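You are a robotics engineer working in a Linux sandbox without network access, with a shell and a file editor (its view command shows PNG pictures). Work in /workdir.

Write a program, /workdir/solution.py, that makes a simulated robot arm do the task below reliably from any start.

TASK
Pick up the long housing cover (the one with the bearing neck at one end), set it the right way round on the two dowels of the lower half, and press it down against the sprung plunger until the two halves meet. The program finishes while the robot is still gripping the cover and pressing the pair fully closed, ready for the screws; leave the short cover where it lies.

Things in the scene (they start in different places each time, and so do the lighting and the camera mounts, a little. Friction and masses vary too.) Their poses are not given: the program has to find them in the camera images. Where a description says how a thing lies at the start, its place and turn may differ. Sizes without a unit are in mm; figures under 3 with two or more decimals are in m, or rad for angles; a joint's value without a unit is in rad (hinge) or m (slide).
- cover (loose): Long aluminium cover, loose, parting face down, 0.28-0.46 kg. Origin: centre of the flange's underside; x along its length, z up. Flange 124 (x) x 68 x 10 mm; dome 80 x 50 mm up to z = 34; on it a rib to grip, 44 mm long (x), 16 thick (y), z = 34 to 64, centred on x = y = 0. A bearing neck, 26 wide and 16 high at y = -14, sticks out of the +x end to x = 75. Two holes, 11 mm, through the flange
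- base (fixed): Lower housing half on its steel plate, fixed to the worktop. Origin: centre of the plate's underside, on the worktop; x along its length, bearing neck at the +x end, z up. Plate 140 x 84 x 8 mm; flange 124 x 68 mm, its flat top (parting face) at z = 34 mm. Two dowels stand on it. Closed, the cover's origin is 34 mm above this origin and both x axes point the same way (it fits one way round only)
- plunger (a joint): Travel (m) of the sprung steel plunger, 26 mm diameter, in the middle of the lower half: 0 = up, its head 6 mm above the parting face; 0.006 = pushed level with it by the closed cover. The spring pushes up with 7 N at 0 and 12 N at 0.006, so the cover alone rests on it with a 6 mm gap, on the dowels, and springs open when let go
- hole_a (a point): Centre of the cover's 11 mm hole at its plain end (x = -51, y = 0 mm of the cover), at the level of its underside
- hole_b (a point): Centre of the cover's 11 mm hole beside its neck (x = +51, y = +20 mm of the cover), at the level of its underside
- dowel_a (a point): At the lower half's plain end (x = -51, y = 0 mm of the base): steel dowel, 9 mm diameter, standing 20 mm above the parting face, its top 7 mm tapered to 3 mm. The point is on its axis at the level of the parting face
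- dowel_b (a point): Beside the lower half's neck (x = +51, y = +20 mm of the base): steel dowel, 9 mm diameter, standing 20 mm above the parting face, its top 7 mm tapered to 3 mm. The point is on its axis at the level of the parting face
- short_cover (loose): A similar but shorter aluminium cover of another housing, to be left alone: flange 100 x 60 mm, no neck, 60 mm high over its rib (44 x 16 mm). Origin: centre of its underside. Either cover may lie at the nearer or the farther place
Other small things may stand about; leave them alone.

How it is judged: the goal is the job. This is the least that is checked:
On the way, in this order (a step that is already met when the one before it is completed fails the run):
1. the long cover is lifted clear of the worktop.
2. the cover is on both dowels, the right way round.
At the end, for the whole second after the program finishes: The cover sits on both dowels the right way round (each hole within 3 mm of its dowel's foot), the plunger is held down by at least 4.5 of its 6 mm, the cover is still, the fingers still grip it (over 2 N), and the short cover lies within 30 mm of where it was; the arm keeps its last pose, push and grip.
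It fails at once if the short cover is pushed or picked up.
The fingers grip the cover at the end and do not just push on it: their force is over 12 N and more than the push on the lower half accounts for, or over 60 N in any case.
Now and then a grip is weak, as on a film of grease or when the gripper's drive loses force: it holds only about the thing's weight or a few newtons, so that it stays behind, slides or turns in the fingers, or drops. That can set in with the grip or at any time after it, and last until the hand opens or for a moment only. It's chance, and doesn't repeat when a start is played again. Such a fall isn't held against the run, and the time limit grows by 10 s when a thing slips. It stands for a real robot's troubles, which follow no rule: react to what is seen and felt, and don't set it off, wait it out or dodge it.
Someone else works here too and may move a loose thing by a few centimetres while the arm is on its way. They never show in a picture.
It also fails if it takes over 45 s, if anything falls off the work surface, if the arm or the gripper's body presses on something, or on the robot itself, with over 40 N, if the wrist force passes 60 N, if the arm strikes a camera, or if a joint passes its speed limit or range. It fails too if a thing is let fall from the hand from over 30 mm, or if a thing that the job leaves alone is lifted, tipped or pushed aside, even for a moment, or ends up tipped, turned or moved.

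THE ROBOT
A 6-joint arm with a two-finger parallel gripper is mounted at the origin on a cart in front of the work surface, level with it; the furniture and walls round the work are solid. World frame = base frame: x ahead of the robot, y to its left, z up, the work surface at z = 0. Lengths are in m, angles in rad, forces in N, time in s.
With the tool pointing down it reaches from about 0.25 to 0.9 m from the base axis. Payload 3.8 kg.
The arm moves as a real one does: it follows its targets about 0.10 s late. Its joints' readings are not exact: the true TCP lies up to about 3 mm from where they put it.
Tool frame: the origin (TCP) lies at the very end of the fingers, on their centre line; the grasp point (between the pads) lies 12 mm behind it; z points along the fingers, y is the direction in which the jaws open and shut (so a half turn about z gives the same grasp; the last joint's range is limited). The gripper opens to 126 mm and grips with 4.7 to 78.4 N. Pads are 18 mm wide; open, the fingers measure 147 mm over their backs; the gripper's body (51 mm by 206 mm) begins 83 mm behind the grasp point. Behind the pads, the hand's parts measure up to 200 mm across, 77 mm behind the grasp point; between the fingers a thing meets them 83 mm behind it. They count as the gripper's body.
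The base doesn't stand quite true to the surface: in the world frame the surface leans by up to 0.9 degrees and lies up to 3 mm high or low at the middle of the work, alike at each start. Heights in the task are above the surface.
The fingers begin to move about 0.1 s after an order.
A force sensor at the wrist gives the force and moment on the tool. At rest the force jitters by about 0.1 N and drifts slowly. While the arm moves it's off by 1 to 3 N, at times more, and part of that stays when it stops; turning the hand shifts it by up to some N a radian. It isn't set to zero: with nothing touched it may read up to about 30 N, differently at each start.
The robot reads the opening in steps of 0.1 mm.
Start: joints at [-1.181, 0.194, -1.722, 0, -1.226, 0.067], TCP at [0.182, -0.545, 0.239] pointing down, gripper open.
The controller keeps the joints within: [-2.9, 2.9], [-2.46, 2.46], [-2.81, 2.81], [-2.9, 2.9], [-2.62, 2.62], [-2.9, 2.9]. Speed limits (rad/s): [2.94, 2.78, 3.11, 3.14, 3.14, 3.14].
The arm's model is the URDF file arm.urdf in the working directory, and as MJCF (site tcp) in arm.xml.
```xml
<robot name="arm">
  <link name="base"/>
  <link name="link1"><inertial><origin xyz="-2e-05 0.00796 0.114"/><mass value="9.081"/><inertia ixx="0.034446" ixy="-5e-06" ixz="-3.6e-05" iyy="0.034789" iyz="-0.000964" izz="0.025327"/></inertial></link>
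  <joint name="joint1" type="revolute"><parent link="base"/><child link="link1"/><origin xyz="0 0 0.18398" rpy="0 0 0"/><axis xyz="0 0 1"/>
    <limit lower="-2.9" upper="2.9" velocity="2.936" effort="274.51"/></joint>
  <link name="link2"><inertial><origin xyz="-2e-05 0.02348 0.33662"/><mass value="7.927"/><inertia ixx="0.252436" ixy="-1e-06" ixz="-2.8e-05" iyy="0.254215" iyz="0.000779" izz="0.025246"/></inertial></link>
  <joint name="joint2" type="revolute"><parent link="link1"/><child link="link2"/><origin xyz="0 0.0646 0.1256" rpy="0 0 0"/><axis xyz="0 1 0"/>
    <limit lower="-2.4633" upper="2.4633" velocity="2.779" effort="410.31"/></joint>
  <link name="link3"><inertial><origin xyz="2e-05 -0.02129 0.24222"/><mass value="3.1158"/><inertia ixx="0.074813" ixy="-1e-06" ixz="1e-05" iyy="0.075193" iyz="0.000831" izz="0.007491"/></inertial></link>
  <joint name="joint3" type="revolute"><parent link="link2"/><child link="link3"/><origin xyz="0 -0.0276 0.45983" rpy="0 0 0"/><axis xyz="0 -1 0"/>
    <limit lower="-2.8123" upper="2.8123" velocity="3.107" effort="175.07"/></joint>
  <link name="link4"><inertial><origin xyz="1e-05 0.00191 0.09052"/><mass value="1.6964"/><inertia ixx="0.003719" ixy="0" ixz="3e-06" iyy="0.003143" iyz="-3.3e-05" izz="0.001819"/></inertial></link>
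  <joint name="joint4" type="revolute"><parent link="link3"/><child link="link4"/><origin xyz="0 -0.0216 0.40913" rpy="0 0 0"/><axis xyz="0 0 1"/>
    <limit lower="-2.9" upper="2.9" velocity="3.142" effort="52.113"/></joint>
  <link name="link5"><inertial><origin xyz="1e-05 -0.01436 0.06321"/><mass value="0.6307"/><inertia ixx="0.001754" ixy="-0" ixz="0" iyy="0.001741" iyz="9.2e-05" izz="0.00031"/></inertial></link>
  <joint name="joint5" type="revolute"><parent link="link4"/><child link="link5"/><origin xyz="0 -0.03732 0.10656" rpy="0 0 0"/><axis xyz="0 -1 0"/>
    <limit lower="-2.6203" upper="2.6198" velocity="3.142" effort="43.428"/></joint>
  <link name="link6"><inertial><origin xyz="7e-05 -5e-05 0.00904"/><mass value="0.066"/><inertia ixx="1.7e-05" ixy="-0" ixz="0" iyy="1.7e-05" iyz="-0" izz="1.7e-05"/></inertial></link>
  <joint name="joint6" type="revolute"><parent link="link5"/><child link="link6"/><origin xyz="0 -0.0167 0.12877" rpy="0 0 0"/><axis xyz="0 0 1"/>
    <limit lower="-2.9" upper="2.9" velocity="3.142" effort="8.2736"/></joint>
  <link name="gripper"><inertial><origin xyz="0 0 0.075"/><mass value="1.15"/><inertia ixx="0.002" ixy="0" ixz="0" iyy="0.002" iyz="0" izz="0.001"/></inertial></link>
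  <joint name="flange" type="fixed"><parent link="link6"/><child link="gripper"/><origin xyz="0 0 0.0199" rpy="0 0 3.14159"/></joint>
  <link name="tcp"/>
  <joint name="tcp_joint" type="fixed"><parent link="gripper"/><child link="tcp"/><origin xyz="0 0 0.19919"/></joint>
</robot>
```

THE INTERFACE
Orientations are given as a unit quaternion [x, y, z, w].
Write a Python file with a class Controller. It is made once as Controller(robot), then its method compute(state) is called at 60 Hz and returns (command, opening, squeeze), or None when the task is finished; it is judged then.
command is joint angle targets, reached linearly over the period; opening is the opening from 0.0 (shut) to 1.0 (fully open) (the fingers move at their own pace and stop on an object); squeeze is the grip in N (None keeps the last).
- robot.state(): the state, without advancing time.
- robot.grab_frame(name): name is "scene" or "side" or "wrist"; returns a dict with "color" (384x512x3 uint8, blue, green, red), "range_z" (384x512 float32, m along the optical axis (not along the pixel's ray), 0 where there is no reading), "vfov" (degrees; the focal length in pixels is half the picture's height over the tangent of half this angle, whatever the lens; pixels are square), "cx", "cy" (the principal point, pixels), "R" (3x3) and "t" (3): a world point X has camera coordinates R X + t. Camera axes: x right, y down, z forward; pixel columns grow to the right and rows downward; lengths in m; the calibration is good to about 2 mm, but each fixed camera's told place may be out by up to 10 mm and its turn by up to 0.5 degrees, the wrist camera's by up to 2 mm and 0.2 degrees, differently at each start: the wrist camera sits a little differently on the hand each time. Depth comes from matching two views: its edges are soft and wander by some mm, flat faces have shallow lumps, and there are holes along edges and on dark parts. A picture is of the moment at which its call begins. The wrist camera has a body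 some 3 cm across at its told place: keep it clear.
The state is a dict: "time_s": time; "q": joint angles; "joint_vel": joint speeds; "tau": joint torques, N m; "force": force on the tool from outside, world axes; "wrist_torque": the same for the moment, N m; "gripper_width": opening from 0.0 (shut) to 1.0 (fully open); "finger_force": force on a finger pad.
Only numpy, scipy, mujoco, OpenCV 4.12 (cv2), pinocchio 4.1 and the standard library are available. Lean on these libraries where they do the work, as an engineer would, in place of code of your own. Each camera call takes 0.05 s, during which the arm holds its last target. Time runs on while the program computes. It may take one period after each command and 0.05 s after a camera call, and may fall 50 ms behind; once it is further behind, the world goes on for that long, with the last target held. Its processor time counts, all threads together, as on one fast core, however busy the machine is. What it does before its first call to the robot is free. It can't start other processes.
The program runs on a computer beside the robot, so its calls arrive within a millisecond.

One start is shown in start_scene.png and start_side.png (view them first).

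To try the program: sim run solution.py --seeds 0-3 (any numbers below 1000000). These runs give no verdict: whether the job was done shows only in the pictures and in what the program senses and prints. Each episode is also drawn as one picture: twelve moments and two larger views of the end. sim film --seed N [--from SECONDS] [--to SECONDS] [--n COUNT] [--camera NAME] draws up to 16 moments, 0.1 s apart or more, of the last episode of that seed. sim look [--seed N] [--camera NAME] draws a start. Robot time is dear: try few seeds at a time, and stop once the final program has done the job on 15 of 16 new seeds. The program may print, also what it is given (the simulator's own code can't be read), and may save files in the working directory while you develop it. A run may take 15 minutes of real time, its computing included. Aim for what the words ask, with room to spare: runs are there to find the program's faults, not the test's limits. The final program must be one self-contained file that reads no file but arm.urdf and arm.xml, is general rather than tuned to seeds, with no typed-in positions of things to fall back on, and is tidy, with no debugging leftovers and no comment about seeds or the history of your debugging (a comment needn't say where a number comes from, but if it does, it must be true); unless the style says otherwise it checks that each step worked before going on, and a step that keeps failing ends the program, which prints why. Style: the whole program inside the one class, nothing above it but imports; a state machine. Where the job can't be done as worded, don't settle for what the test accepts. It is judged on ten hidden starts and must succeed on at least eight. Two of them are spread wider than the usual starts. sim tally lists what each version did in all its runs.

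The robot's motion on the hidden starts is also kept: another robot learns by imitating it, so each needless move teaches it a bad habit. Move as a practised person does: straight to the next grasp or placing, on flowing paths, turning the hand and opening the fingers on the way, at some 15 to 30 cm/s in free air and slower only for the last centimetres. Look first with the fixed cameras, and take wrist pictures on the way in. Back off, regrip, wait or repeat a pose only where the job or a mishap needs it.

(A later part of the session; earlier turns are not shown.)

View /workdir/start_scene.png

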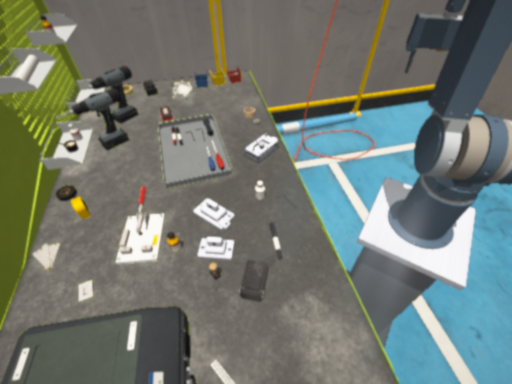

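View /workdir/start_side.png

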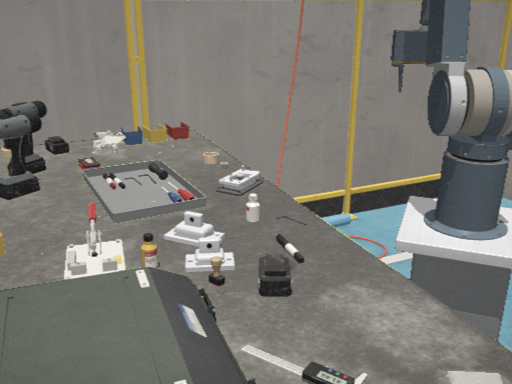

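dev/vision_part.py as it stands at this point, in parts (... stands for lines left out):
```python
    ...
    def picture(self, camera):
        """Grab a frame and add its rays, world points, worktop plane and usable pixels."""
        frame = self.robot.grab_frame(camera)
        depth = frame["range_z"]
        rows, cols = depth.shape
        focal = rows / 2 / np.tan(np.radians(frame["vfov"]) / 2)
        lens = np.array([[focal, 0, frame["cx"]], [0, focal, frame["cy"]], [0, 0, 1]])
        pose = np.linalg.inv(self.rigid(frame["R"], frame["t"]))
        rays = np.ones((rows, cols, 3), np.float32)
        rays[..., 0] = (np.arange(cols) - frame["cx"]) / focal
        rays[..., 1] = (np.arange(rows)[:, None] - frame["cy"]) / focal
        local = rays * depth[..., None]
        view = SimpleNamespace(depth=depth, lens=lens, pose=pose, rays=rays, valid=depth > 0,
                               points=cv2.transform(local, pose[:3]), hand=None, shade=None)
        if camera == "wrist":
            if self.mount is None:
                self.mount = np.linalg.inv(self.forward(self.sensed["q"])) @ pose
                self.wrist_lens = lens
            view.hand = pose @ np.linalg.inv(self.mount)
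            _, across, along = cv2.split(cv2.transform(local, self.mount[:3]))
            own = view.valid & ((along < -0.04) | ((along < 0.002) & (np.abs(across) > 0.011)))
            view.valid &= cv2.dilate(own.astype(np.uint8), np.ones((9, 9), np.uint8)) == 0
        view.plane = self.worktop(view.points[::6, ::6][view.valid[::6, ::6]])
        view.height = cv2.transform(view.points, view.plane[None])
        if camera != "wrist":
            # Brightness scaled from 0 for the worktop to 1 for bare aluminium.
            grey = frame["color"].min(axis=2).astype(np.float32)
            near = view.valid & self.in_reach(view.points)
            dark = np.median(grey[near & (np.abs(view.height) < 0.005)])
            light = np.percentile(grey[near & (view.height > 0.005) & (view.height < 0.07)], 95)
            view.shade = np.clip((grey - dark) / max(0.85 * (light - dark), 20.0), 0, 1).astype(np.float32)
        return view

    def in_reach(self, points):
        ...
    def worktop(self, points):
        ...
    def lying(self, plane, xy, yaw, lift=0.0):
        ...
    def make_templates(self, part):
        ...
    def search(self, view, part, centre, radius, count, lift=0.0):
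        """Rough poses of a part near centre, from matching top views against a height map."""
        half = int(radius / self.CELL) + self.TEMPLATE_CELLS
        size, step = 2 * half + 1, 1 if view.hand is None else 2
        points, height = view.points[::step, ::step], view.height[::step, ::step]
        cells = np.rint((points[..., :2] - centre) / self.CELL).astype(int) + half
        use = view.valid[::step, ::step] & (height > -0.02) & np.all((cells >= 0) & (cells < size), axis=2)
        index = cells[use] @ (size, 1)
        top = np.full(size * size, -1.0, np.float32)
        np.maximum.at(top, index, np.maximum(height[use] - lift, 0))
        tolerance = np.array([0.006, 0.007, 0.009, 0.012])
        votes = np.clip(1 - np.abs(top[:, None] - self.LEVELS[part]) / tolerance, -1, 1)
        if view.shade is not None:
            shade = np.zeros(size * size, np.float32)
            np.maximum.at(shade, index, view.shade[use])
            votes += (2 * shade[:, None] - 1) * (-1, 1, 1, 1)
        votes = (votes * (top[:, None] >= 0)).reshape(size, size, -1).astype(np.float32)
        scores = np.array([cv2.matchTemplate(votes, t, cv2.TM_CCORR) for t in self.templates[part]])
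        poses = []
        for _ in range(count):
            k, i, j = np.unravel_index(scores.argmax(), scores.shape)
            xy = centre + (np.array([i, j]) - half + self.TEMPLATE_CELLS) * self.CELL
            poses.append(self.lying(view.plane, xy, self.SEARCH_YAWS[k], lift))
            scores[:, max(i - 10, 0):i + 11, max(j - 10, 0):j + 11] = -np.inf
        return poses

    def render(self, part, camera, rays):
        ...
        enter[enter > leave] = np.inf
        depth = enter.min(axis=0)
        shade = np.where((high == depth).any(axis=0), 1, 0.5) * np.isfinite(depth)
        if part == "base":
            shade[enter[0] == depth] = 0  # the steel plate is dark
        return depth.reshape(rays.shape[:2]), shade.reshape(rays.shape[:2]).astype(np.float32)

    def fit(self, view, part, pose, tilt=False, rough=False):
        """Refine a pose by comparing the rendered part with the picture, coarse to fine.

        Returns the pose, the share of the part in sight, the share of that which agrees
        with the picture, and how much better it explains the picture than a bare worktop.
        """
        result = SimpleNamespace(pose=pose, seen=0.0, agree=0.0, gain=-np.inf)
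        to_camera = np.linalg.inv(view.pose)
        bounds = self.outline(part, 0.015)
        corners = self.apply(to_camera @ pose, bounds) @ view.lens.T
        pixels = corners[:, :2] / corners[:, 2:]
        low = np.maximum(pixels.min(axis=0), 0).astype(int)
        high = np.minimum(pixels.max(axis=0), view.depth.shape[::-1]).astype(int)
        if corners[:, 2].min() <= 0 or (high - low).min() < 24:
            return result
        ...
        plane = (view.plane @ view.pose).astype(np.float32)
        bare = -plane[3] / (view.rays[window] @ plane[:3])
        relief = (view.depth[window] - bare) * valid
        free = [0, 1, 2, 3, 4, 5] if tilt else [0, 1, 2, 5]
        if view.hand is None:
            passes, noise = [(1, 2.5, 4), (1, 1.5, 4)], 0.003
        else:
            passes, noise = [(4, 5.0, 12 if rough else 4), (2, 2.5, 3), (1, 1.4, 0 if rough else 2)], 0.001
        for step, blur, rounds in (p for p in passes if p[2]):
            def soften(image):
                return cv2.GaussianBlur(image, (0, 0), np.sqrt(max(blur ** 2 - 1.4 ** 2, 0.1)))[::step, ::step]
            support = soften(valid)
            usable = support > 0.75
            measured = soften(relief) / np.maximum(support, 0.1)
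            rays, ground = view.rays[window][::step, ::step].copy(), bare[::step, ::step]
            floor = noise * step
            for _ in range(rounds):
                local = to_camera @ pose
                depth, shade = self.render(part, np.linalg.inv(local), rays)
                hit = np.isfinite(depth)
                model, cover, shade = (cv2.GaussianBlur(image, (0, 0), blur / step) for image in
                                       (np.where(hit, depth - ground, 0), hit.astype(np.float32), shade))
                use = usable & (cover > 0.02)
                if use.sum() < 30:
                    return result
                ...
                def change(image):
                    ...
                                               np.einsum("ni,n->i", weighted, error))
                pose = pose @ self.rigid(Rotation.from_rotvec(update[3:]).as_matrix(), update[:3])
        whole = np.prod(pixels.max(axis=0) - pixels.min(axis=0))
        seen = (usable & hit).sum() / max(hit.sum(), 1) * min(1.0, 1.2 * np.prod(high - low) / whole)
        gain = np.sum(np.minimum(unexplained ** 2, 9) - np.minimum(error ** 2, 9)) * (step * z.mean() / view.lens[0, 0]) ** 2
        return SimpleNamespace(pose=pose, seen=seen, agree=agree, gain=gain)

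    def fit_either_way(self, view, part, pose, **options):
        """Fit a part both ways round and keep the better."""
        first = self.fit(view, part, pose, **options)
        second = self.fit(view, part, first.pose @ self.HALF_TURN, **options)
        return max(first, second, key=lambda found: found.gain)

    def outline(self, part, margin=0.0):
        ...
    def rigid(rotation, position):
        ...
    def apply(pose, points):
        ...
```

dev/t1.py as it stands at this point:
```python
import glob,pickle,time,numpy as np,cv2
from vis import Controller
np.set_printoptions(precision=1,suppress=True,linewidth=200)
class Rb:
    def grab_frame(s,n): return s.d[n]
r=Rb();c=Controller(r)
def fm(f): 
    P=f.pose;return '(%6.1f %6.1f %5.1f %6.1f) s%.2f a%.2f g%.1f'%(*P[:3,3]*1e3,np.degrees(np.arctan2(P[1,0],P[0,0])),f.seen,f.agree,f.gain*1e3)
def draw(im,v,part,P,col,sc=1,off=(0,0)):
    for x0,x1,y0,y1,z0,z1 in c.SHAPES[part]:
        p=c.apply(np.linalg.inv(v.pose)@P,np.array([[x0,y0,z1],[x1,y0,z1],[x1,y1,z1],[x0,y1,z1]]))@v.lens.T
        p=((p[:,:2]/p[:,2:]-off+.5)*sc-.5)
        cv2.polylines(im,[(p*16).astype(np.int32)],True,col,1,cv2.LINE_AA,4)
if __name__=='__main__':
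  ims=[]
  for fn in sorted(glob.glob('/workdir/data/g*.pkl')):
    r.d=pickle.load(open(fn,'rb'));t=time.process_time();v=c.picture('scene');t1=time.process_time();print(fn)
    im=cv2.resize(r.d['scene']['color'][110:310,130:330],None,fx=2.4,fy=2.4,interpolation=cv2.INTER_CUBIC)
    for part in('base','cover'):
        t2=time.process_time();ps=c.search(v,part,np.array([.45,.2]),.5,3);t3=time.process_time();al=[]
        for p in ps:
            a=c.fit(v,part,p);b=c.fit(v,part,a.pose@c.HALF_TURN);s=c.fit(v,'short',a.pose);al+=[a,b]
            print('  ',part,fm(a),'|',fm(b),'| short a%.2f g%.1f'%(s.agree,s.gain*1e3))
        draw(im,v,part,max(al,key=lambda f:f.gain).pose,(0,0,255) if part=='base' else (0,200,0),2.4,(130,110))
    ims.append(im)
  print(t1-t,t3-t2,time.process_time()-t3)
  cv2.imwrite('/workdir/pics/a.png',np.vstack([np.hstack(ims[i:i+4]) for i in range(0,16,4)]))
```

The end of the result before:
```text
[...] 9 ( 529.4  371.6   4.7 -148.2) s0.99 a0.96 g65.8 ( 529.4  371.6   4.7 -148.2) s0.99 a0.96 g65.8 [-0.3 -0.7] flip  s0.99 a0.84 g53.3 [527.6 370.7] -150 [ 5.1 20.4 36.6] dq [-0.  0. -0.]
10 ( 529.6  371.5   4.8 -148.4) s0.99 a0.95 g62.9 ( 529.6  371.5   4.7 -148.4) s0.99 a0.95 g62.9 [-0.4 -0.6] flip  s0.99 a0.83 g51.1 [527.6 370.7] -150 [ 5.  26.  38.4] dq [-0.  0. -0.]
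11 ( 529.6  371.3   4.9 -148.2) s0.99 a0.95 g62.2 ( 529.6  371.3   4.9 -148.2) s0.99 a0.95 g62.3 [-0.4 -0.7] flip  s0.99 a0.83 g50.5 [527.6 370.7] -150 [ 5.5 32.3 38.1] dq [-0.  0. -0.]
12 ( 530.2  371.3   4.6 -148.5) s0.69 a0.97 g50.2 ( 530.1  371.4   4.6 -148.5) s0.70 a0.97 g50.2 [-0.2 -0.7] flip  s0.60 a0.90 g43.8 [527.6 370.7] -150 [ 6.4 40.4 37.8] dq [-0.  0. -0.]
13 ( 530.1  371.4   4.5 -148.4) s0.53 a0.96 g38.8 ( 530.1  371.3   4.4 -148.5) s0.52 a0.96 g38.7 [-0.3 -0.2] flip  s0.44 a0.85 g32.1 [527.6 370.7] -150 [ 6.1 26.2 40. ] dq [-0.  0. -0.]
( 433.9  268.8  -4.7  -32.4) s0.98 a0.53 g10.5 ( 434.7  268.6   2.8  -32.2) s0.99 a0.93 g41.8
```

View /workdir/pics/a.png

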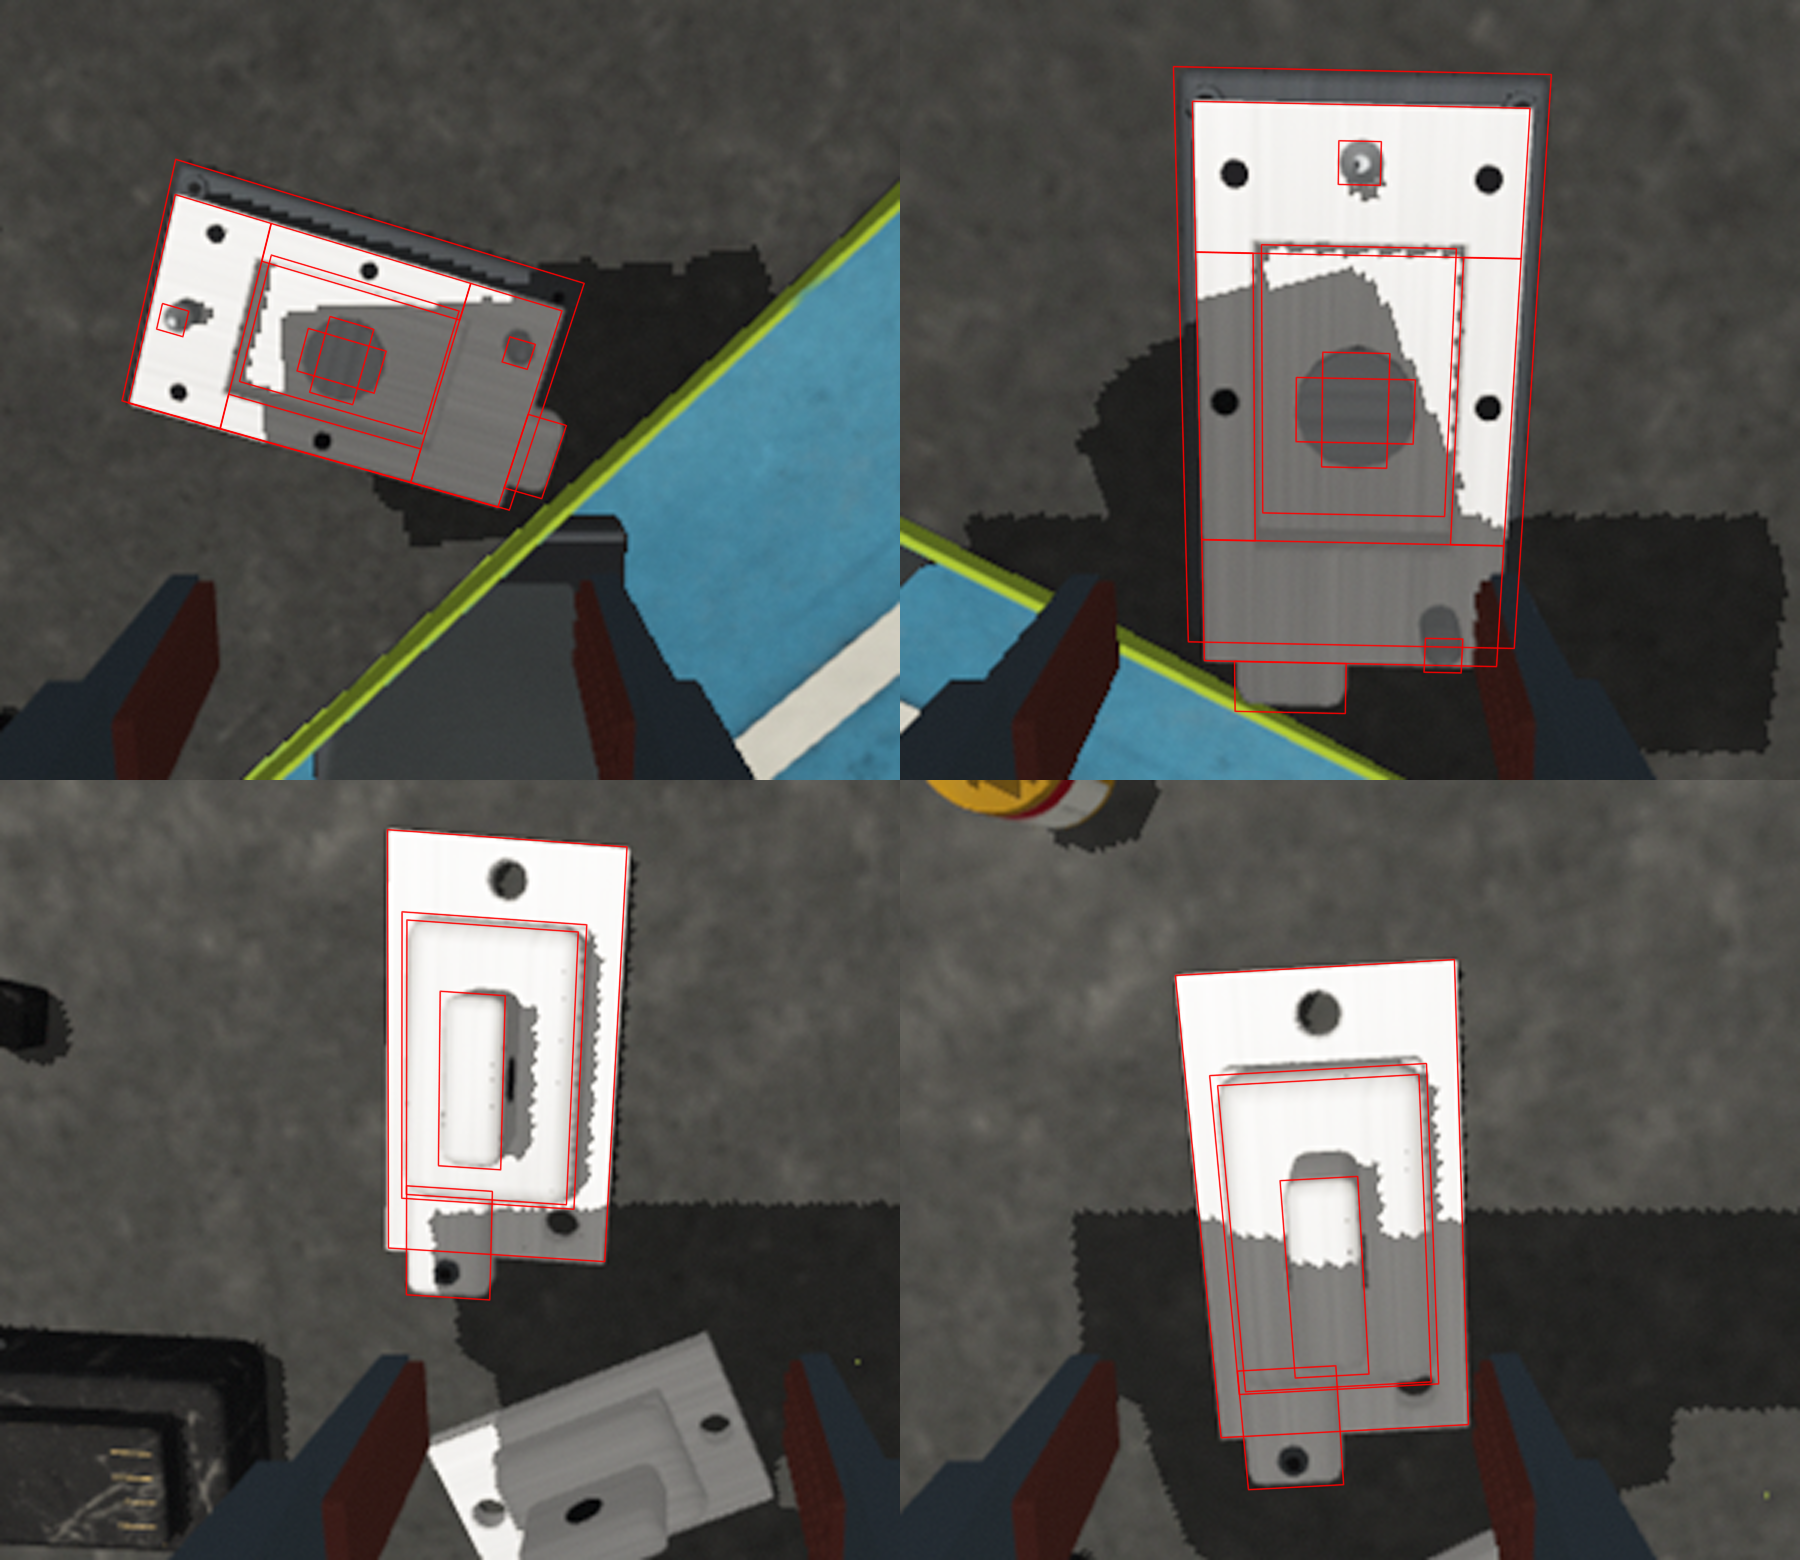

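```bash
cd /workdir/dev; cat > head.py <<'E'
import time
from collections import Counter, deque
from types import SimpleNamespace

import cv2
import mujoco
import numpy as np
from scipy.spatial.transform import Rotation


class Controller:
    """Sets the long cover on the lower half's dowels and holds it pressed shut.

    A state machine:  look -> reach -> grip -> carry -> insert -> press -> verify -> done.
    Mishaps lead to set_down, regrip, find_again or realign, which rejoin that chain.
    Each state is a generator that yields once per period and returns the next state's name.

    Poses are 4x4 matrices. The hand is commanded in coordinates (x, y, z, yaw, two tilts)
    as a sum of overlapping smooth strokes, so that moves and corrections flow together.
    """

    # Parts as boxes (x0, x1, y0, y1, z0, z1) in their own frames.
    SHAPES = {
        "cover": 0.001 * np.array([
            (-62, 62, -34, 34, 0, 10), (-40, 40, -25, 25, 10, 31), (-38, 38, -23, 23, 31, 34),
            (-22, 22, -8, 8, 34, 64), (40, 75, -27, -1, 0, 16)]),
        "short": 0.001 * np.array([
            (-50, 50, -30, 30, 0, 10), (-30, 30, -21, 21, 10, 30), (-22, 22, -8, 8, 30, 60)]),
        "base": 0.001 * np.array([
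            (-70, 70, -42, 42, 0, 8), (-33, 33, -22, 22, 8, 15), (-62, -33, -34, 34, 8, 34),
            (33, 62, -34, 34, 8, 34), (-33, 33, -34, -22, 8, 34), (-33, 33, 22, 34, 8, 34),
            (62, 75, -27, -1, 18, 34), (-55, -47, -4, 4, 34, 51), (47, 55, 16, 24, 34, 51),
            (-12.5, 12.5, -7, 7, 15, 40), (-7, 7, -12.5, 12.5, 15, 40)]),
    }
    HOLES = np.array([[-0.051, 0, 0], [0.051, 0.020, 0]])
    PARTING_FACE, DOWEL, TAPER, RIB = 0.034, 0.020, 0.007, 0.016

    # Template search: the parts' height levels, cell size, half width in cells, yaws.
    LEVELS = {"cover": (0, 0.011, 0.034, 0.062), "base": (0, 0.012, 0.034, 0.040)}
    CELL, TEMPLATE_CELLS = 0.005, 18
    SEARCH_YAWS = np.radians(np.arange(0, 360, 15))

    PERIOD, LAG = 1 / 60, 0.1
    REACH, WRIST_RANGE = (0.25, 0.9), 2.8
    SPEED, TURN_RATE = 0.28, 1.6
    FULL_OPENING, OPENING, SQUEEZE = 0.126, 0.046, 72.0
    GRIP_HEIGHT = 0.040  # of the fingertips above the cover's underside
    HOVER, LOOK_HEIGHT = 0.14, 0.20
    GUIDE_FORCE, PRESS_FORCE = 14.0, 25.0
    MAX_VISITS = 6

    HALF_TURN = np.diag([-1.0, -1, 1, 1])
    DOWNWARD = np.diag([1.0, -1, -1, 1])

    def __init__(self, robot):
        cv2.setNumThreads(1)
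        self.robot = robot
        self.model = mujoco.MjModel.from_xml_path("arm.xml")
        self.data = mujoco.MjData(self.model)
        self.templates = {part: self.make_templates(part) for part in self.LEVELS}

        self.sensed = self.joints = self.origin = None
        self.forces = deque(maxlen=8)
        self.force_zero = np.zeros(3)
        self.clock, self.lead, self.tick_start = 0.0, 0.0, 0.0
        self.strokes = []
        self.opening = 1.0

        self.mount = self.wrist_lens = None  # wrist camera in the hand frame, and its matrix
        self.plane = np.array([0.0, 0, 1, 0])
        self.obstacles = np.empty((0, 3))  # x, y, height above the worktop
        self.cover = self.base = None  # in the world
        self.held = self.gripped = None  # the cover in the hand: latest, and when gripped
        self.base_views = []  # (hand pose, base pose) for each wrist sighting
        self.rib_offset = None  # where the wrist camera sees the jaws' centre, across them
        self.way_round = np.eye(4)  # which of the two equal grasps is used

        self.visits = Counter()
        self.state = self.activity = None
        self.enter("look")

    # ----------------------------------------------------------- state machine

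    def compute(self, state):
        self.tick_start = time.process_time()
        if self.sensed is None:
            self.joints = np.array(state["q"], float)
            self.origin = self.coordinates(self.forward(self.joints))
        else:
            self.clock += min(state["time_s"] - self.sensed["time_s"], 5 * self.PERIOD)
        self.sensed = state
        self.forces.append(np.array(state["force"]))

        if self.held is not None and self.width() < self.RIB / 2:
            self.enter(self.mishap("the cover has left the fingers", "find_again"))
        while self.state not in ("done", "failed"):
            try:
                next(self.activity)
            except StopIteration as end:
                self.enter(end.value)
                continue
            self.joints = self.inverse(self.hand_pose(self.planned(self.clock + self.lead)))
            return self.joints, self.opening, self.SQUEEZE
        return None

    def enter(self, state):
        self.visits[state] += 1
        if self.visits[state] > self.MAX_VISITS:
            state = self.fail(f"step '{state}' was tried {self.MAX_VISITS} times without finishing the job")
        self.state, self.lead = state, 0.0
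        if state not in ("done", "failed"):
            self.activity = getattr(self, state)()

    def mishap(self, what, state):
        print(f"{self.sensed['time_s']:.1f} s, {self.state}: {what}; going to {state}")
        return state

    def fail(self, why):
        print(f"Giving up in {self.state}: {why}")
        return "failed"

    # ------------------------------------------------------------------ states

    def look(self):
        """Find the lower half, the long cover and the obstacles with a fixed camera."""
        if self.mount is None:
            self.picture("wrist")
        for camera in ("scene", "side"):
            view = self.picture(camera)
            if self.base is None:
                self.base = yield from self.find_anywhere(view, "base")
            self.cover = yield from self.find_anywhere(view, "cover")
            if self.base is not None and self.cover is not None:
                self.plane = view.plane
                self.note_obstacles(view)
                return "reach"
        return self.mishap("the cover and the lower half were not both found", "look")

    def reach(self):
        """Move to the cover's rib, measuring the lower half and the cover on the way."""
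        self.opening = self.OPENING / self.FULL_OPENING
        if not self.choose_grasp():
            return self.fail("the wrist cannot turn far enough for either grasp")
        above, arrival = self.plan_reach()

        if not self.base_views:
            for moment in self.base_moments(self.clock, above - 0.4)[-2:]:
                rough = self.base
                yield from self.measure_base((yield from self.snap(moment)))
                if len(self.base_views) == 1:  # the fixed camera's error is much the same for both parts
                    self.cover[:3, 3] += self.base[:3, 3] - rough[:3, 3]
                    self.steer(self.grasp(), max(above - self.clock, 0.5))
                if self.base[:3, 0] @ rough[:3, 0] < 0:
                    return self.mishap("the lower half lies the other way round", "reach")

        view = yield from self.snap(above)
        self.force_zero = np.mean(self.forces, axis=0)
        found = yield from self.find_near(view, "cover", self.cover, 0.07, tilt=self.visits["grip"] > 0)
        if found is None:
            return self.mishap("the cover is not where it was seen", "find_again")
        shift, turn = self.difference(self.cover, found.pose)
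        self.cover, self.plane = found.pose, view.plane
        if shift > 0.012 or turn > 0.2:
            return self.mishap(f"the cover is {1000 * shift:.0f} mm from where it was seen", "reach")
        self.steer(self.grasp(), 0.4)
        self.note_obstacles(view)

        while self.clock < arrival:
            if self.push()[2] > 15:
                self.stop_here()
                return self.mishap("the fingers met something on the way down", "find_again")
            yield
        return "grip"

    def grip(self):
        """Close on the rib and check the width and the force."""
        self.opening = 0.0
        deadline = self.clock + 1.2
        while self.clock < deadline and not (self.grip_is_firm() and self.width() < self.RIB + 0.002):
            yield
        if abs(self.width() - self.RIB) > 0.003:
            return self.mishap(f"the fingers closed to {1000 * self.width():.0f} mm", "find_again")
        self.held = np.linalg.inv(self.hand_pose(self.goal())) @ self.cover
        self.gripped = self.held
        if not self.grip_is_firm():
            return self.mishap("the grip is weak", "regrip")
        return "insert" if self.on_dowels(self.cover, 0.003) else "carry"

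    def carry(self):
        """Lift the cover, check it in the hand, and bring it over the dowels."""
        lifted, above, arrival = self.plan_carry()
        moments = [t for t in self.base_moments(lifted, above)[-1:] if lifted + 0.3 < t < above - 0.3]
        for moment in [lifted] + moments + ([above] if above > lifted + 0.3 else []):
            view = yield from self.snap(moment)
            if not (yield from self.measure_held(view)):
                return self.mishap("the cover is not seen properly in the hand", "set_down")
            if self.slipped(0.004) or not self.grip_is_firm():
                here = self.planned(self.clock)[:2]
                if np.hypot(*(here - self.cover[:2, 3])) < np.hypot(*(here - self.base[:2, 3])):
                    return self.mishap("the cover is slipping", "set_down")
            self.plane = view.plane
            if self.base_in_sight(view.hand) > 0.45:
                yield from self.measure_base(view)
            self.update_base()
            self.steer(self.seat(self.DOWEL + 0.004), max(above + 0.3 - self.clock, 0.35))
        if not self.base_views:
            return self.mishap("the lower half has not been seen closely", "realign")
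        yield from self.wait_until(max(arrival, self.end_of_strokes()) - 0.1)
        return "insert"

    def insert(self):
        """Lower the cover on to the dowels, giving way sideways to their tapers."""
        self.force_zero = np.mean(self.forces, axis=0)
        lowest, since = self.gap(), self.clock
        while self.gap() > self.DOWEL - self.TAPER - 0.005:
            self.descend(0.016, self.GUIDE_FORCE)
            if self.gap() < lowest - 0.0005:
                lowest, since = self.gap(), self.clock
            elif self.clock > since + 0.8:
                return self.mishap(f"stuck with a gap of {1000 * self.gap():.0f} mm", "realign")
            yield
        return "press"

    def press(self):
        """Push the plunger down until the force builds up against the parting face."""
        deadline, steady = self.clock + 5.0, 0
        while steady < 12:
            self.descend(np.interp(abs(self.gap()), (0.001, 0.006), (0.004, 0.016)), self.PRESS_FORCE)
            steady = steady + 1 if abs(self.push()[2] - self.PRESS_FORCE) < 4 else 0
            if not self.grip_is_firm() or self.gap() < -0.003 or self.clock > deadline:
                return self.mishap("the grip does not carry the push", "regrip")
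            yield
        return "verify"

    def verify(self):
        """Check by eye and by feel that the halves are shut and the grip holds."""
        view = yield from self.snap(self.clock)
        seen = yield from self.measure_held(view)
        if not seen or self.slipped(0.0025) or not self.grip_is_firm():
            return self.mishap("the cover has moved in the fingers", "regrip")
        cover = view.hand @ self.held
        gap = self.hole_offsets(cover)[:, 2].max()
        if not self.on_dowels(cover, 0.004) or gap > 0.0015:
            return self.mishap(f"the halves are {1000 * gap:.1f} mm apart", "realign")
        if self.push()[2] < self.PRESS_FORCE - 8:
            return self.mishap("the push has faded", "press")
        print(f"Closed: gap {1000 * gap:.1f} mm, push {self.push()[2]:.0f} N, "
              f"grip {self.sensed['finger_force']:.0f} N")
        return "done"

    def realign(self):
        """Lift off, look at the lower half from beside it, and come in again."""
        self.brake(0.3)
        if self.gap() < self.DOWEL + 0.003:
            view = yield from self.snap(self.clock)
            seen = yield from self.measure_held(view)
            if seen and self.slipped(0.0025) and self.on_dowels(view.hand @ self.held, 0.003):
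                return self.mishap("the cover has moved in the fingers", "regrip")
        over = self.seat(self.DOWEL + 0.02)
        aside = max((self.hand_pose(over) @ self.rigid(np.eye(3), (0, side, 0)) for side in (-0.1, 0.1)),
                    key=lambda pose: -abs(np.hypot(*pose[:2, 3]) - np.mean(self.REACH)))
        aside = self.coordinates(aside)
        aside[2] = max(over[2], self.clear_height(over, aside, 0.11) + self.hang() + 0.02)
        rise = self.stroke(self.vertical(max(aside[2] - self.goal()[2], 0)), self.clock)
        end = self.stroke(aside - self.goal(), rise - 0.15)
        view = yield from self.snap(end + self.LAG)
        if not (yield from self.measure_base(view)):
            return self.fail("the lower half is not seen from close by")
        return "carry"

    def set_down(self):
        """Put a slipping cover back where it was picked up."""
        self.brake(0.3)
        back = self.coordinates(self.cover @ np.linalg.inv(self.held))
        across = back - self.goal()
        across[2] = 0
        end = self.stroke(across, self.clock)
        end = self.stroke(self.vertical(min(back[2] + 0.008 - self.goal()[2], 0)), end - 0.25)
        self.force_zero = np.mean(self.forces, axis=0)
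        while self.push()[2] < 8 and self.planned(self.clock)[2] > back[2] - 0.002:
            if self.clock > end - 0.1:
                self.origin[2] -= 0.015 * self.PERIOD
            yield
        return "regrip"

    def regrip(self):
        """Open the fingers round the supported cover and take a fresh hold."""
        self.stop_here()
        last = self.forward(self.sensed["q"]) @ self.held
        self.held, self.opening = None, self.OPENING / self.FULL_OPENING
        self.stroke(self.vertical(max(0.0, (last @ np.linalg.inv(self.gripped))[2, 3] - self.goal()[2])), self.clock)
        deadline = self.clock + 1.0
        while self.width() < self.RIB + 0.016 and self.clock < deadline:
            yield
        view = yield from self.snap(self.clock + 0.1)
        found = yield from self.fit(view, "cover", last, tilt=True, far=True)
        if not self.convincing(found):
            return self.mishap("the cover is not between the fingers", "find_again")
        self.cover = found.pose
        shift, turn = self.difference(self.hand_pose(self.goal()), self.hand_pose(self.grasp()))
        if shift > 0.025 or turn > 0.3:
            return "reach"
        yield from self.wait_until(self.steer(self.grasp(), 0.4))
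        return "grip"

    def find_again(self):
        """Rise over the place where the cover was lost and look for it."""
        hand = self.forward(self.sensed["q"])
        last = self.cover if self.held is None else hand @ self.held
        self.held, self.opening = None, self.OPENING / self.FULL_OPENING
        self.brake(0.3)
        post = self.goal()
        post[2], post[4:] = self.LOOK_HEIGHT, 0
        post[:2] = last[:2, 3] - 0.03 * hand[:2, 0]
        rise = self.stroke(self.vertical(post[2] - self.goal()[2]), self.clock)
        end = self.stroke(post - self.goal(), self.clock if hand[2, 3] > self.HOVER - 0.03 else rise - 0.35)
        view = yield from self.snap(max(rise, end))
        found = yield from self.find_near(view, "cover", last, 0.14, tilt=True, lifts=(0, 0.02, 0.04, 0.054))
        if found is None:
            return self.mishap("the wrist camera does not see the cover upright", "look")
        self.cover = found.pose
        return "reach"

    # ---------------------------------------------------------------- planning

    def grasp(self, way_round=None):
        """Hand coordinates for gripping the rib."""
        way_round = self.way_round if way_round is None else way_round
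        lift = self.rigid(np.eye(3), (0, 0, self.GRIP_HEIGHT))
        return self.coordinates(self.cover @ way_round @ lift @ self.DOWNWARD)

    def seat(self, gap=0.0):
        """Hand coordinates that put the held cover this far above the parting face."""
        lift = self.rigid(np.eye(3), (0, 0, self.PARTING_FACE + gap))
        return self.coordinates(self.base @ lift @ np.linalg.inv(self.held))

    def choose_grasp(self):
        """Take the grasp that needs least turning and keeps the wrist in range at both ends."""
        options = []
        for way_round in (np.eye(4), self.HALF_TURN):
            pick, place = self.grasp(way_round), self.coordinates(self.base @ way_round @ self.DOWNWARD)
            if max(abs(c[3] - self.wrist_middle(c)) for c in (pick, place)) < self.WRIST_RANGE:
                options.append((abs(pick[3] - self.planned(self.clock)[3]) + abs(place[3] - pick[3]), way_round))
        if options:
            self.way_round = min(options, key=lambda option: option[0])[1]
        return bool(options)

    def plan_reach(self):
        """Queue the path to the rib; returns the times of its last descent and its end."""
        self.brake(0.4)
        start, target = self.goal(), self.grasp()
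        # The fingers clear what stands on the way; the wide body is 89 mm above their tips.
        hover = max(target[2] + self.HOVER - self.GRIP_HEIGHT, self.clear_height(start, target, 0.07) + 0.035,
                    self.clear_height(start, target, 0.14) - 0.055)
        across = target - start
        across[2] = 0
        begin = self.clock
        if start[2] < hover - 0.03:
            begin = self.stroke(self.vertical(hover - start[2]), begin) - 0.3
        end = self.stroke(across, begin, ramp=0.6)
        self.stroke(self.vertical(hover - self.goal()[2]), begin, duration=end - begin, ramp=0.8)
        above = max(end - 0.25, begin + 0.1)
        return above, self.stroke(self.vertical(target[2] - hover), above, duration=1.0, ramp=0.5)

    def plan_carry(self):
        """Queue the path to just above the dowels; returns the times lifted, above and there."""
        start, target = self.goal(), self.seat(self.DOWEL + 0.004)
        hang = self.hang()
        cruise = max(self.clear_height(start, target, 0.11) + hang + 0.02, target[2] + 0.016, start[2])
        leave = min(max(self.clear_height(start, start, 0.115) + hang, start[2] + 0.035), cruise)
        top = self.stroke(self.vertical(cruise - start[2]), self.clock, ramp=0.4)
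        lifted = next(t for t in np.linspace(self.clock, top, 40) if self.planned(t)[2] > leave - 0.001)
        across = target - start
        across[2] = 0
        end = self.stroke(across, lifted - 0.05 if lifted > self.clock + 0.05 else lifted, ramp=0.5)
        arrival = self.stroke(self.vertical(target[2] - cruise), max(end - 0.25, top), duration=0.7, ramp=0.35)
        return lifted, max(end - 0.3, lifted), arrival

    def hang(self):
        """How far the held cover's underside is below the fingertips."""
        return self.held[2, 3]

    def clear_height(self, start, end, radius):
        """The z of the tallest thing within radius of the line between two places."""
        line, points = end[:2] - start[:2], self.obstacles[:, :2] - start[:2]
        along = np.clip((points * line).sum(axis=1) / max(line @ line, 1e-9), 0, 1)
        heights = np.sort(self.obstacles[np.hypot(*(points - along[:, None] * line).T) < radius, 2])
        return self.lying(self.plane, end[:2], 0.0, heights[-4] if len(heights) > 3 else 0.0)[2, 3]

    def base_in_sight(self, hand):
        """The share of the lower half that the wrist camera would see from a hand pose."""
        face = np.array([(x, y, self.PARTING_FACE) for x in np.linspace(-0.07, 0.07, 5) for y in (-0.04, 0, 0.04)])
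        points = self.apply(np.linalg.inv(hand) @ self.base, face)
        pixels = self.apply(np.linalg.inv(self.mount), points) @ self.wrist_lens.T
        clear = np.all(np.abs(pixels[:, :2] / pixels[:, 2:] / self.wrist_lens[:2, 2] - 1) < 0.96, axis=1)
        eye = self.mount[:3, 3]
        # Screens in the hand frame: their z, the x up to which they reach, and their half width.
        screens = [(-0.085, 0.028, 0.2), (-0.04, 0.012, 0.07), (0.0, 0.01, 0.04)]
        if self.held is not None:
            screens.append((self.hang() - 0.01, 0.075, 0.04))
        for z, x, half_width in screens:
            crossing = eye + (points - eye) * (z - eye[2]) / (points[:, 2:] - eye[2])
            clear &= (crossing[:, 0] > x) | (np.abs(crossing[:, 1]) > half_width)
        return clear.mean()

    def base_moments(self, start, end):
        """The first and last times on the planned path with a good view of the lower half."""
        times = np.arange(start, end, 0.1)
        shares = np.array([self.base_in_sight(self.hand_pose(self.planned(t - self.LAG))) for t in times])
        good = times[shares >= max(0.5, 0.85 * shares.max(initial=0))]
        return list(good[[0, -1]] if len(good) > 5 else good[-1:])

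    # ------------------------------------------------------------------ motion

    def stroke(self, change, begin, duration=None, ramp=0.4):
        """Add a smooth move to the plan; returns the time at which it ends."""
        if duration is None:
            cruise = max(np.linalg.norm(change[:3]) / self.SPEED, np.linalg.norm(change[3:]) / self.TURN_RATE)
            duration = cruise + ramp if cruise > ramp else max(2 * np.sqrt(cruise * ramp), 0.3)
        self.strokes.append((begin, duration, min(ramp, duration / 2), change))
        return begin + duration

    def steer(self, target, duration):
        """Bend the plan so that it ends at target."""
        return self.stroke(target - self.goal(), self.clock, duration, ramp=duration / 2)

    def brake(self, ramp):
        """Drop the plan and let the present speed die away."""
        here = self.planned(self.clock)
        speed = (self.planned(self.clock + 0.001) - here) / 0.001
        self.origin, self.strokes = here - speed * ramp / 2, [(self.clock - ramp, 2 * ramp, ramp, speed * ramp)]

    def stop_here(self):
        """Drop the plan and stay where the arm really is."""
        self.origin, self.strokes = self.coordinates(self.forward(self.sensed["q"])), []

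    def planned(self, moment):
        def travel(t, ramp):
            return 0.0 if t <= 0 else t - ramp / 2 if t >= ramp else t / 2 - ramp / (2 * np.pi) * np.sin(np.pi * t / ramp)
        total = self.origin.copy()
        for begin, duration, ramp, change in self.strokes:
            t, span = moment - begin, duration - ramp
            total += change * (travel(t, ramp) - travel(t - span, ramp)) / span
        return total

    def goal(self):
        return self.origin + sum(stroke[3] for stroke in self.strokes)

    def end_of_strokes(self):
        return max((stroke[0] + stroke[1] for stroke in self.strokes), default=self.clock)

    def wait_until(self, moment):
        while self.clock < moment:
            yield

    def descend(self, speed, force):
        """One period of going down until the push reaches force, yielding to side loads."""
        push = self.push()
        down = speed * np.clip((force - push[2]) / force * 1.5, -1, 1)
        load = np.linalg.norm(push[:2])
        self.origin[:2] += push[:2] / max(load, 1e-6) * min(0.0005 * max(load - 2.0, 0), 0.008) * self.PERIOD
        self.origin[:3] -= self.base[:3, 2] * down * self.PERIOD

    def hand_pose(self, c):
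        turn = Rotation.from_rotvec([c[4], c[5], 0]) * Rotation.from_rotvec([0, 0, c[3]])
        return self.rigid(turn.as_matrix(), c[:3]) @ self.DOWNWARD

    def coordinates(self, pose):
        """The inverse of hand_pose, with the yaw on the branch that the last joint can reach."""
        axis = np.cross([0, 0, 1], -pose[:3, 2])
        tilt = axis / np.sinc(np.arccos(min(-pose[2, 2], 1.0)) / np.pi)
        x, y, _ = Rotation.from_rotvec(-tilt).apply(pose[:3, 0])
        middle = self.wrist_middle(pose[:3, 3])
        yaw = middle + (np.arctan2(y, x) - middle + np.pi) % (2 * np.pi) - np.pi
        return np.array([*pose[:3, 3], yaw, *tilt[:2]])

    def wrist_middle(self, place):
        """The hand's yaw at a place when the last joint is at zero."""
        sideways = self.model.body_pos[:, 1].sum()
        return np.arctan2(place[1], place[0]) - np.arcsin(sideways / np.hypot(place[0], place[1]))

    def forward(self, joints):
        self.data.qpos[:] = joints
        mujoco.mj_kinematics(self.model, self.data)
        site = self.data.site("tcp")
        return self.rigid(site.xmat.reshape(3, 3), site.xpos)

    def inverse(self, pose):
        joints, jacobian = self.joints.copy(), np.zeros((6, 6))
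        for _ in range(3):
            now = self.forward(joints)
            mujoco.mj_comPos(self.model, self.data)
            mujoco.mj_jacSite(self.model, self.data, jacobian[:3], jacobian[3:], self.model.site("tcp").id)
            error = np.r_[pose[:3, 3] - now[:3, 3], Rotation.from_matrix(pose[:3, :3] @ now[:3, :3].T).as_rotvec()]
            joints += jacobian.T @ np.linalg.solve(jacobian @ jacobian.T + 1e-5 * np.eye(6), error)
        return np.clip(joints, self.model.jnt_range[:, 0] + 0.01, self.model.jnt_range[:, 1] - 0.01)

    # ----------------------------------------------------------------- sensing

    def width(self):
        return self.sensed["gripper_width"] * self.FULL_OPENING

    def push(self):
        return self.forces[-1] - self.force_zero

    def grip_is_firm(self):
        return self.sensed["finger_force"] > 0.85 * self.SQUEEZE

    def slipped(self, allowed):
        """Whether the cover has slid along the pads or turned in them since it was gripped."""
        moved = self.apply(self.held, self.HOLES) - self.apply(self.gripped, self.HOLES)
        return np.abs(moved[:, ::2]).max() > allowed

    def hole_offsets(self, cover):
        """Each hole's offset from its dowel's foot, in the lower half's axes."""
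        return self.apply(np.linalg.inv(self.base) @ cover, self.HOLES) - self.HOLES - (0, 0, self.PARTING_FACE)

    def on_dowels(self, cover, tolerance):
        offsets = self.hole_offsets(cover)
        return np.hypot(*offsets[:, :2].T).max() < tolerance and offsets[:, 2].max() < self.DOWEL - 0.004

    def gap(self):
        """The held cover's height above the parting face, going by the arm's pose."""
        return self.hole_offsets(self.forward(self.sensed["q"]) @ self.held)[:, 2].mean()

    def snap(self, moment):
        """A wrist picture on the move: the target runs ahead by half the pause it causes."""
        yield from self.wait_until(moment - self.PERIOD)
        self.lead = 0.025
        yield
        self.lead = 0.0
        view = self.picture("wrist")
        self.lead = 0.05 - 0.025
        yield
        self.lead = 0.0
        return view

    def breathe(self):
        """Let the arm have its next target in the middle of a long computation."""
        if time.process_time() - self.tick_start > 0.008:
            yield

    def find_anywhere(self, view, part):
        """Search all the aluminium within reach in a fixed camera's picture."""
        metal = view.valid & self.in_reach(view.points) & (view.shade > 0.6) & (np.abs(view.height - 0.04) < 0.03)
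        if metal.sum() < 100:
            return None
        low, high = np.percentile(view.points[metal][:, :2], (0.5, 99.5), axis=0)
        best, best_score = None, 0.0
        for pose in (yield from self.search(view, part, (low + high) / 2, (high - low).max() / 2 + 0.02, 4)):
            found = yield from self.fit_either_way(view, part, pose)
            score = found.gain * found.agree ** 2
            if self.convincing(found) and score > best_score:
                if found.gain > (yield from self.fit(view, "short", found.pose)).gain:
                    best, best_score = found.pose, score
                    if found.agree > 0.92:
                        break
        return best

    def find_near(self, view, part, pose, radius, tilt=False, lifts=(0,)):
        """Measure a part in a wrist picture, searching round pose if it is not there."""
        if not tilt:
            pose = self.lying(view.plane, pose[:2, 3], np.arctan2(pose[1, 0], pose[0, 0]))
        found = yield from self.fit(view, part, pose, tilt)
        if self.convincing(found) and found.agree > 0.925:
            return found
        candidates = [found]
        for lift in lifts:
            guess, = yield from self.search(view, part, pose[:2, 3], radius, 1, lift)
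            candidates.append((yield from self.fit_either_way(view, part, guess, tilt, far=tilt)))
            if self.convincing(candidates[-1]):
                break
        return max(filter(self.convincing, candidates), key=lambda found: found.gain, default=None)

    def convincing(self, found):
        return found.seen > 0.4 and found.agree > 0.8

    def measure_held(self, view):
        """Update the cover's pose in the hand."""
        found = yield from self.fit(view, "cover", view.hand @ self.held, tilt=True)
        if not self.convincing(found):
            found = yield from self.fit(view, "cover", found.pose, tilt=True, far=True)
        if self.convincing(found):
            self.held = np.linalg.inv(view.hand) @ found.pose
            self.rib_offset = self.held[1, 3]
        return self.convincing(found)

    def measure_base(self, view):
        """Add a sighting of the lower half."""
        if self.base_views:
            level = self.lying(view.plane, self.base[:2, 3], np.arctan2(self.base[1, 0], self.base[0, 0]))
            found = yield from self.fit(view, "base", level)
        else:
            found = yield from self.find_near(view, "base", self.base, 0.04)
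        if found is None or not self.convincing(found):
            return False
        self.base_views.append((view.hand, found.pose, found.seen))
        self.plane = view.plane
        self.update_base()
        return True

    def update_base(self):
        """Where the wrist camera would see the lower half with the hand turned for placing.

        The camera's mounting error turns with the hand, so it is solved for together with
        the lower half's place. It then cancels against the cover as seen in the hand.
        """
        if not self.base_views:
            return
        rows, values = [np.c_[np.zeros((2, 2)), np.eye(2)] / 0.0015], [np.zeros(2)]
        for hand, pose, seen in self.base_views:
            rows.append(np.c_[np.eye(2), hand[:2, :2]] * seen / 0.0005)
            values.append(pose[:2, 3] * seen / 0.0005)
        if self.rib_offset is not None:
            rows.append([[0, 0, 0, 1 / 0.0006]])
            values.append([self.rib_offset / 0.0006])
        place, offset = np.linalg.lstsq(np.vstack(rows), np.concatenate(values), rcond=None)[0].reshape(2, 2)
        latest = self.base_views[-1][1]
        heading = sum(pose[:2, 0] * seen ** 2 for _, pose, seen in self.base_views)
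        hand = latest @ self.way_round @ self.DOWNWARD
        self.base = self.lying(self.plane, place + hand[:2, :2] @ offset, np.arctan2(heading[1], heading[0]))

    def note_obstacles(self, view):
        """Remember what stands on the worktop, apart from the cover."""
        step = 1 if view.hand is None else 3
        points, height = view.points[::step, ::step], view.height[::step, ::step]
        ceiling = self.forward(self.sensed["q"])[2, 3] - 0.03
        use = view.valid[::step, ::step] & self.in_reach(points) & (height > 0.015) & (height < ceiling)
        points, height = points[use], height[use]
        other = np.any(np.abs(self.apply(np.linalg.inv(self.cover), points)[:, :2]) > (0.08, 0.045), axis=1)
        self.obstacles = np.r_[self.obstacles, np.c_[points[other, :2], height[other]]]

    @staticmethod
    def difference(first, second):
        """The distance and the angle between two poses."""
        turn = Rotation.from_matrix(first[:3, :3].T @ second[:3, :3]).magnitude()
        return np.linalg.norm(second[:3, 3] - first[:3, 3]), turn

E
python - <<'E'
s=open('vision_part.py').read()
s=s.replace("(along < 0.002)","(along < -0.002)")
s=s.replace("""        scores = np.array([cv2.matchTemplate(votes, t, cv2.TM_CCORR) for t in self.templates[part]])
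        poses = []
""","""        scores, poses = [], []
        for template in self.templates[part]:
            scores.append(cv2.matchTemplate(votes, template, cv2.TM_CCORR))
            yield from self.breathe()
        scores = np.array(scores)
""")
s=s.replace("tilt=False, rough=False","tilt=False, far=False").replace("12 if rough else 4","14 if far else 4").replace("0 if rough else 2","2").replace("(p for p in passes if p[2])","passes").replace("self.outline(part, 0.015)","self.outline(part, 0.03 if far else 0.015)")
s=s.replace("""            for _ in range(rounds):
""","""            for _ in range(rounds):
                yield from self.breathe()
""")
s=s.replace("pose, **options):","pose, tilt=False, far=False):").replace("first = self.fit(view, part, pose, **options)","first = yield from self.fit(view, part, pose, tilt, far)").replace("second = self.fit(view, part, first.pose @ self.HALF_TURN, **options)","second = yield from self.fit(view, part, first.pose @ self.HALF_TURN, tilt)")
open('/workdir/solution.py','w').write(open('head.py').read()+s)
E
cat > dbg.py <<'E'
import sys, pickle, time, numpy as np
sys.path.insert(0,'/workdir')
import solution
np.set_printoptions(precision=1,suppress=True,linewidth=200)
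class Rec:
    def __init__(s,r,c): s.r=r;s.c=c;s.fr=[]
    def grab_frame(s,n):
        f=s.r.grab_frame(n); s.fr.append((n,f,s.c.sensed,s.c.state)); return f
class Controller(solution.Controller):
    def __init__(s,robot):
        s.log=[];s.ev=[];super().__init__(robot); s.robot=Rec(robot,s)
    def T(s): return s.sensed['time_s'] if s.sensed else 0
    def enter(s,st):
        s.ev.append('%s@%.2f'%(st,s.T())); super().enter(st)
    def fit(s,view,part,pose,tilt=False,far=False):
        f=yield from super().fit(view,part,pose,tilt,far)
        if view.hand is not None:
            P=f.pose; H=np.linalg.inv(view.hand)@P
            print('  %.2f %s %s'%(s.T(),s.state,part),P[:3,3]*1e3,'yaw %.1f'%np.degrees(np.arctan2(P[1,0],P[0,0])),'s%.2f a%.2f'%(f.seen,f.agree),'hyaw %.0f'%np.degrees(np.arctan2(view.hand[1,0],view.hand[0,0])),'inhand',H[:3,3]*1e3,np.degrees([H[0,2],H[1,2],H[1,0]]))
        return f
    def hook(s,st,o): return o
    def compute(s,st):
        t=time.process_time();o=super().compute(st);t=time.process_time()-t
        if o is not None: o=s.hook(st,o)
        s.log.append(dict(st,state=s.state,cpu=t,cmd=s.planned(s.clock),act=s.coordinates(s.forward(st['q'])),push=s.push(),gap=s.gap() if s.held is not None else np.nan))
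        if o is None or st['time_s']>44:
            k='%06d'%(abs(s.robot.fr[1][1]['t'][0])*1e9%1e6)
            pickle.dump((s.robot.fr,s.log),open(f'/workdir/data/r{k}.pkl','wb'))
            print(k,' '.join(s.ev))
            if s.held is not None:
                print('final hole offsets',(s.hole_offsets(s.forward(st['q'])@s.held)*1e3).tolist().__repr__()[:0],s.hole_offsets(s.forward(st['q'])@s.held).ravel()*1e3)
                L=[l for l in s.log if l['state'] in('insert','press')]
                if L: print('max side %.1f max z %.1f final'%(max(np.hypot(*l['push'][:2]) for l in L),max(l['push'][2] for l in L)),s.push(),'torque(Ncm)',(st['wrist_torque']-L[0]['wrist_torque'])*100,'carry top %.0f'%(1e3*max(l['act'][2] for l in s.log if l['state']=='carry')))
            return None
        return o
E
cd ..; sim run dev/dbg.py --seeds 0
```

```text
seed 0: stopped at 0.50 s: the program stopped with an error, or used up its computing time (0.5 s)
  peaks (forces smoothed over 0.04 s; joint_speed as a share of its limit): {'wrist_N': 0.09, 'joint_speed': 0.0}
  printed:
    Traceback (most recent call last):
      File "/workdir/dev/dbg.py", line 23, in compute
        t=time.process_time();o=super().compute(st);t=time.process_time()-t
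                                ~~~~~~~~~~~~~~~^^^^
      File "/workdir/solution.py", line 98, in compute
        next(self.activity)
        ~~~~^^^^^^^^^^^^^^^
      File "/workdir/solution.py", line 144, in reach
        above, arrival = self.plan_reach()
                         ~~~~~~~~~~~~~~~^^
      File "/workdir/solution.py", line 361, in plan_reach
        self.stroke(self.vertical(hover - self.goal()[2]), begin, duration=end - begin, ramp=0.8)
                    ^^^^^^^^^^^^^
    AttributeError: 'Controller' object has no attribute 'vertical'
seed 0 drawn, picture: /workdir/pics/film_18_0.png
1 run
```

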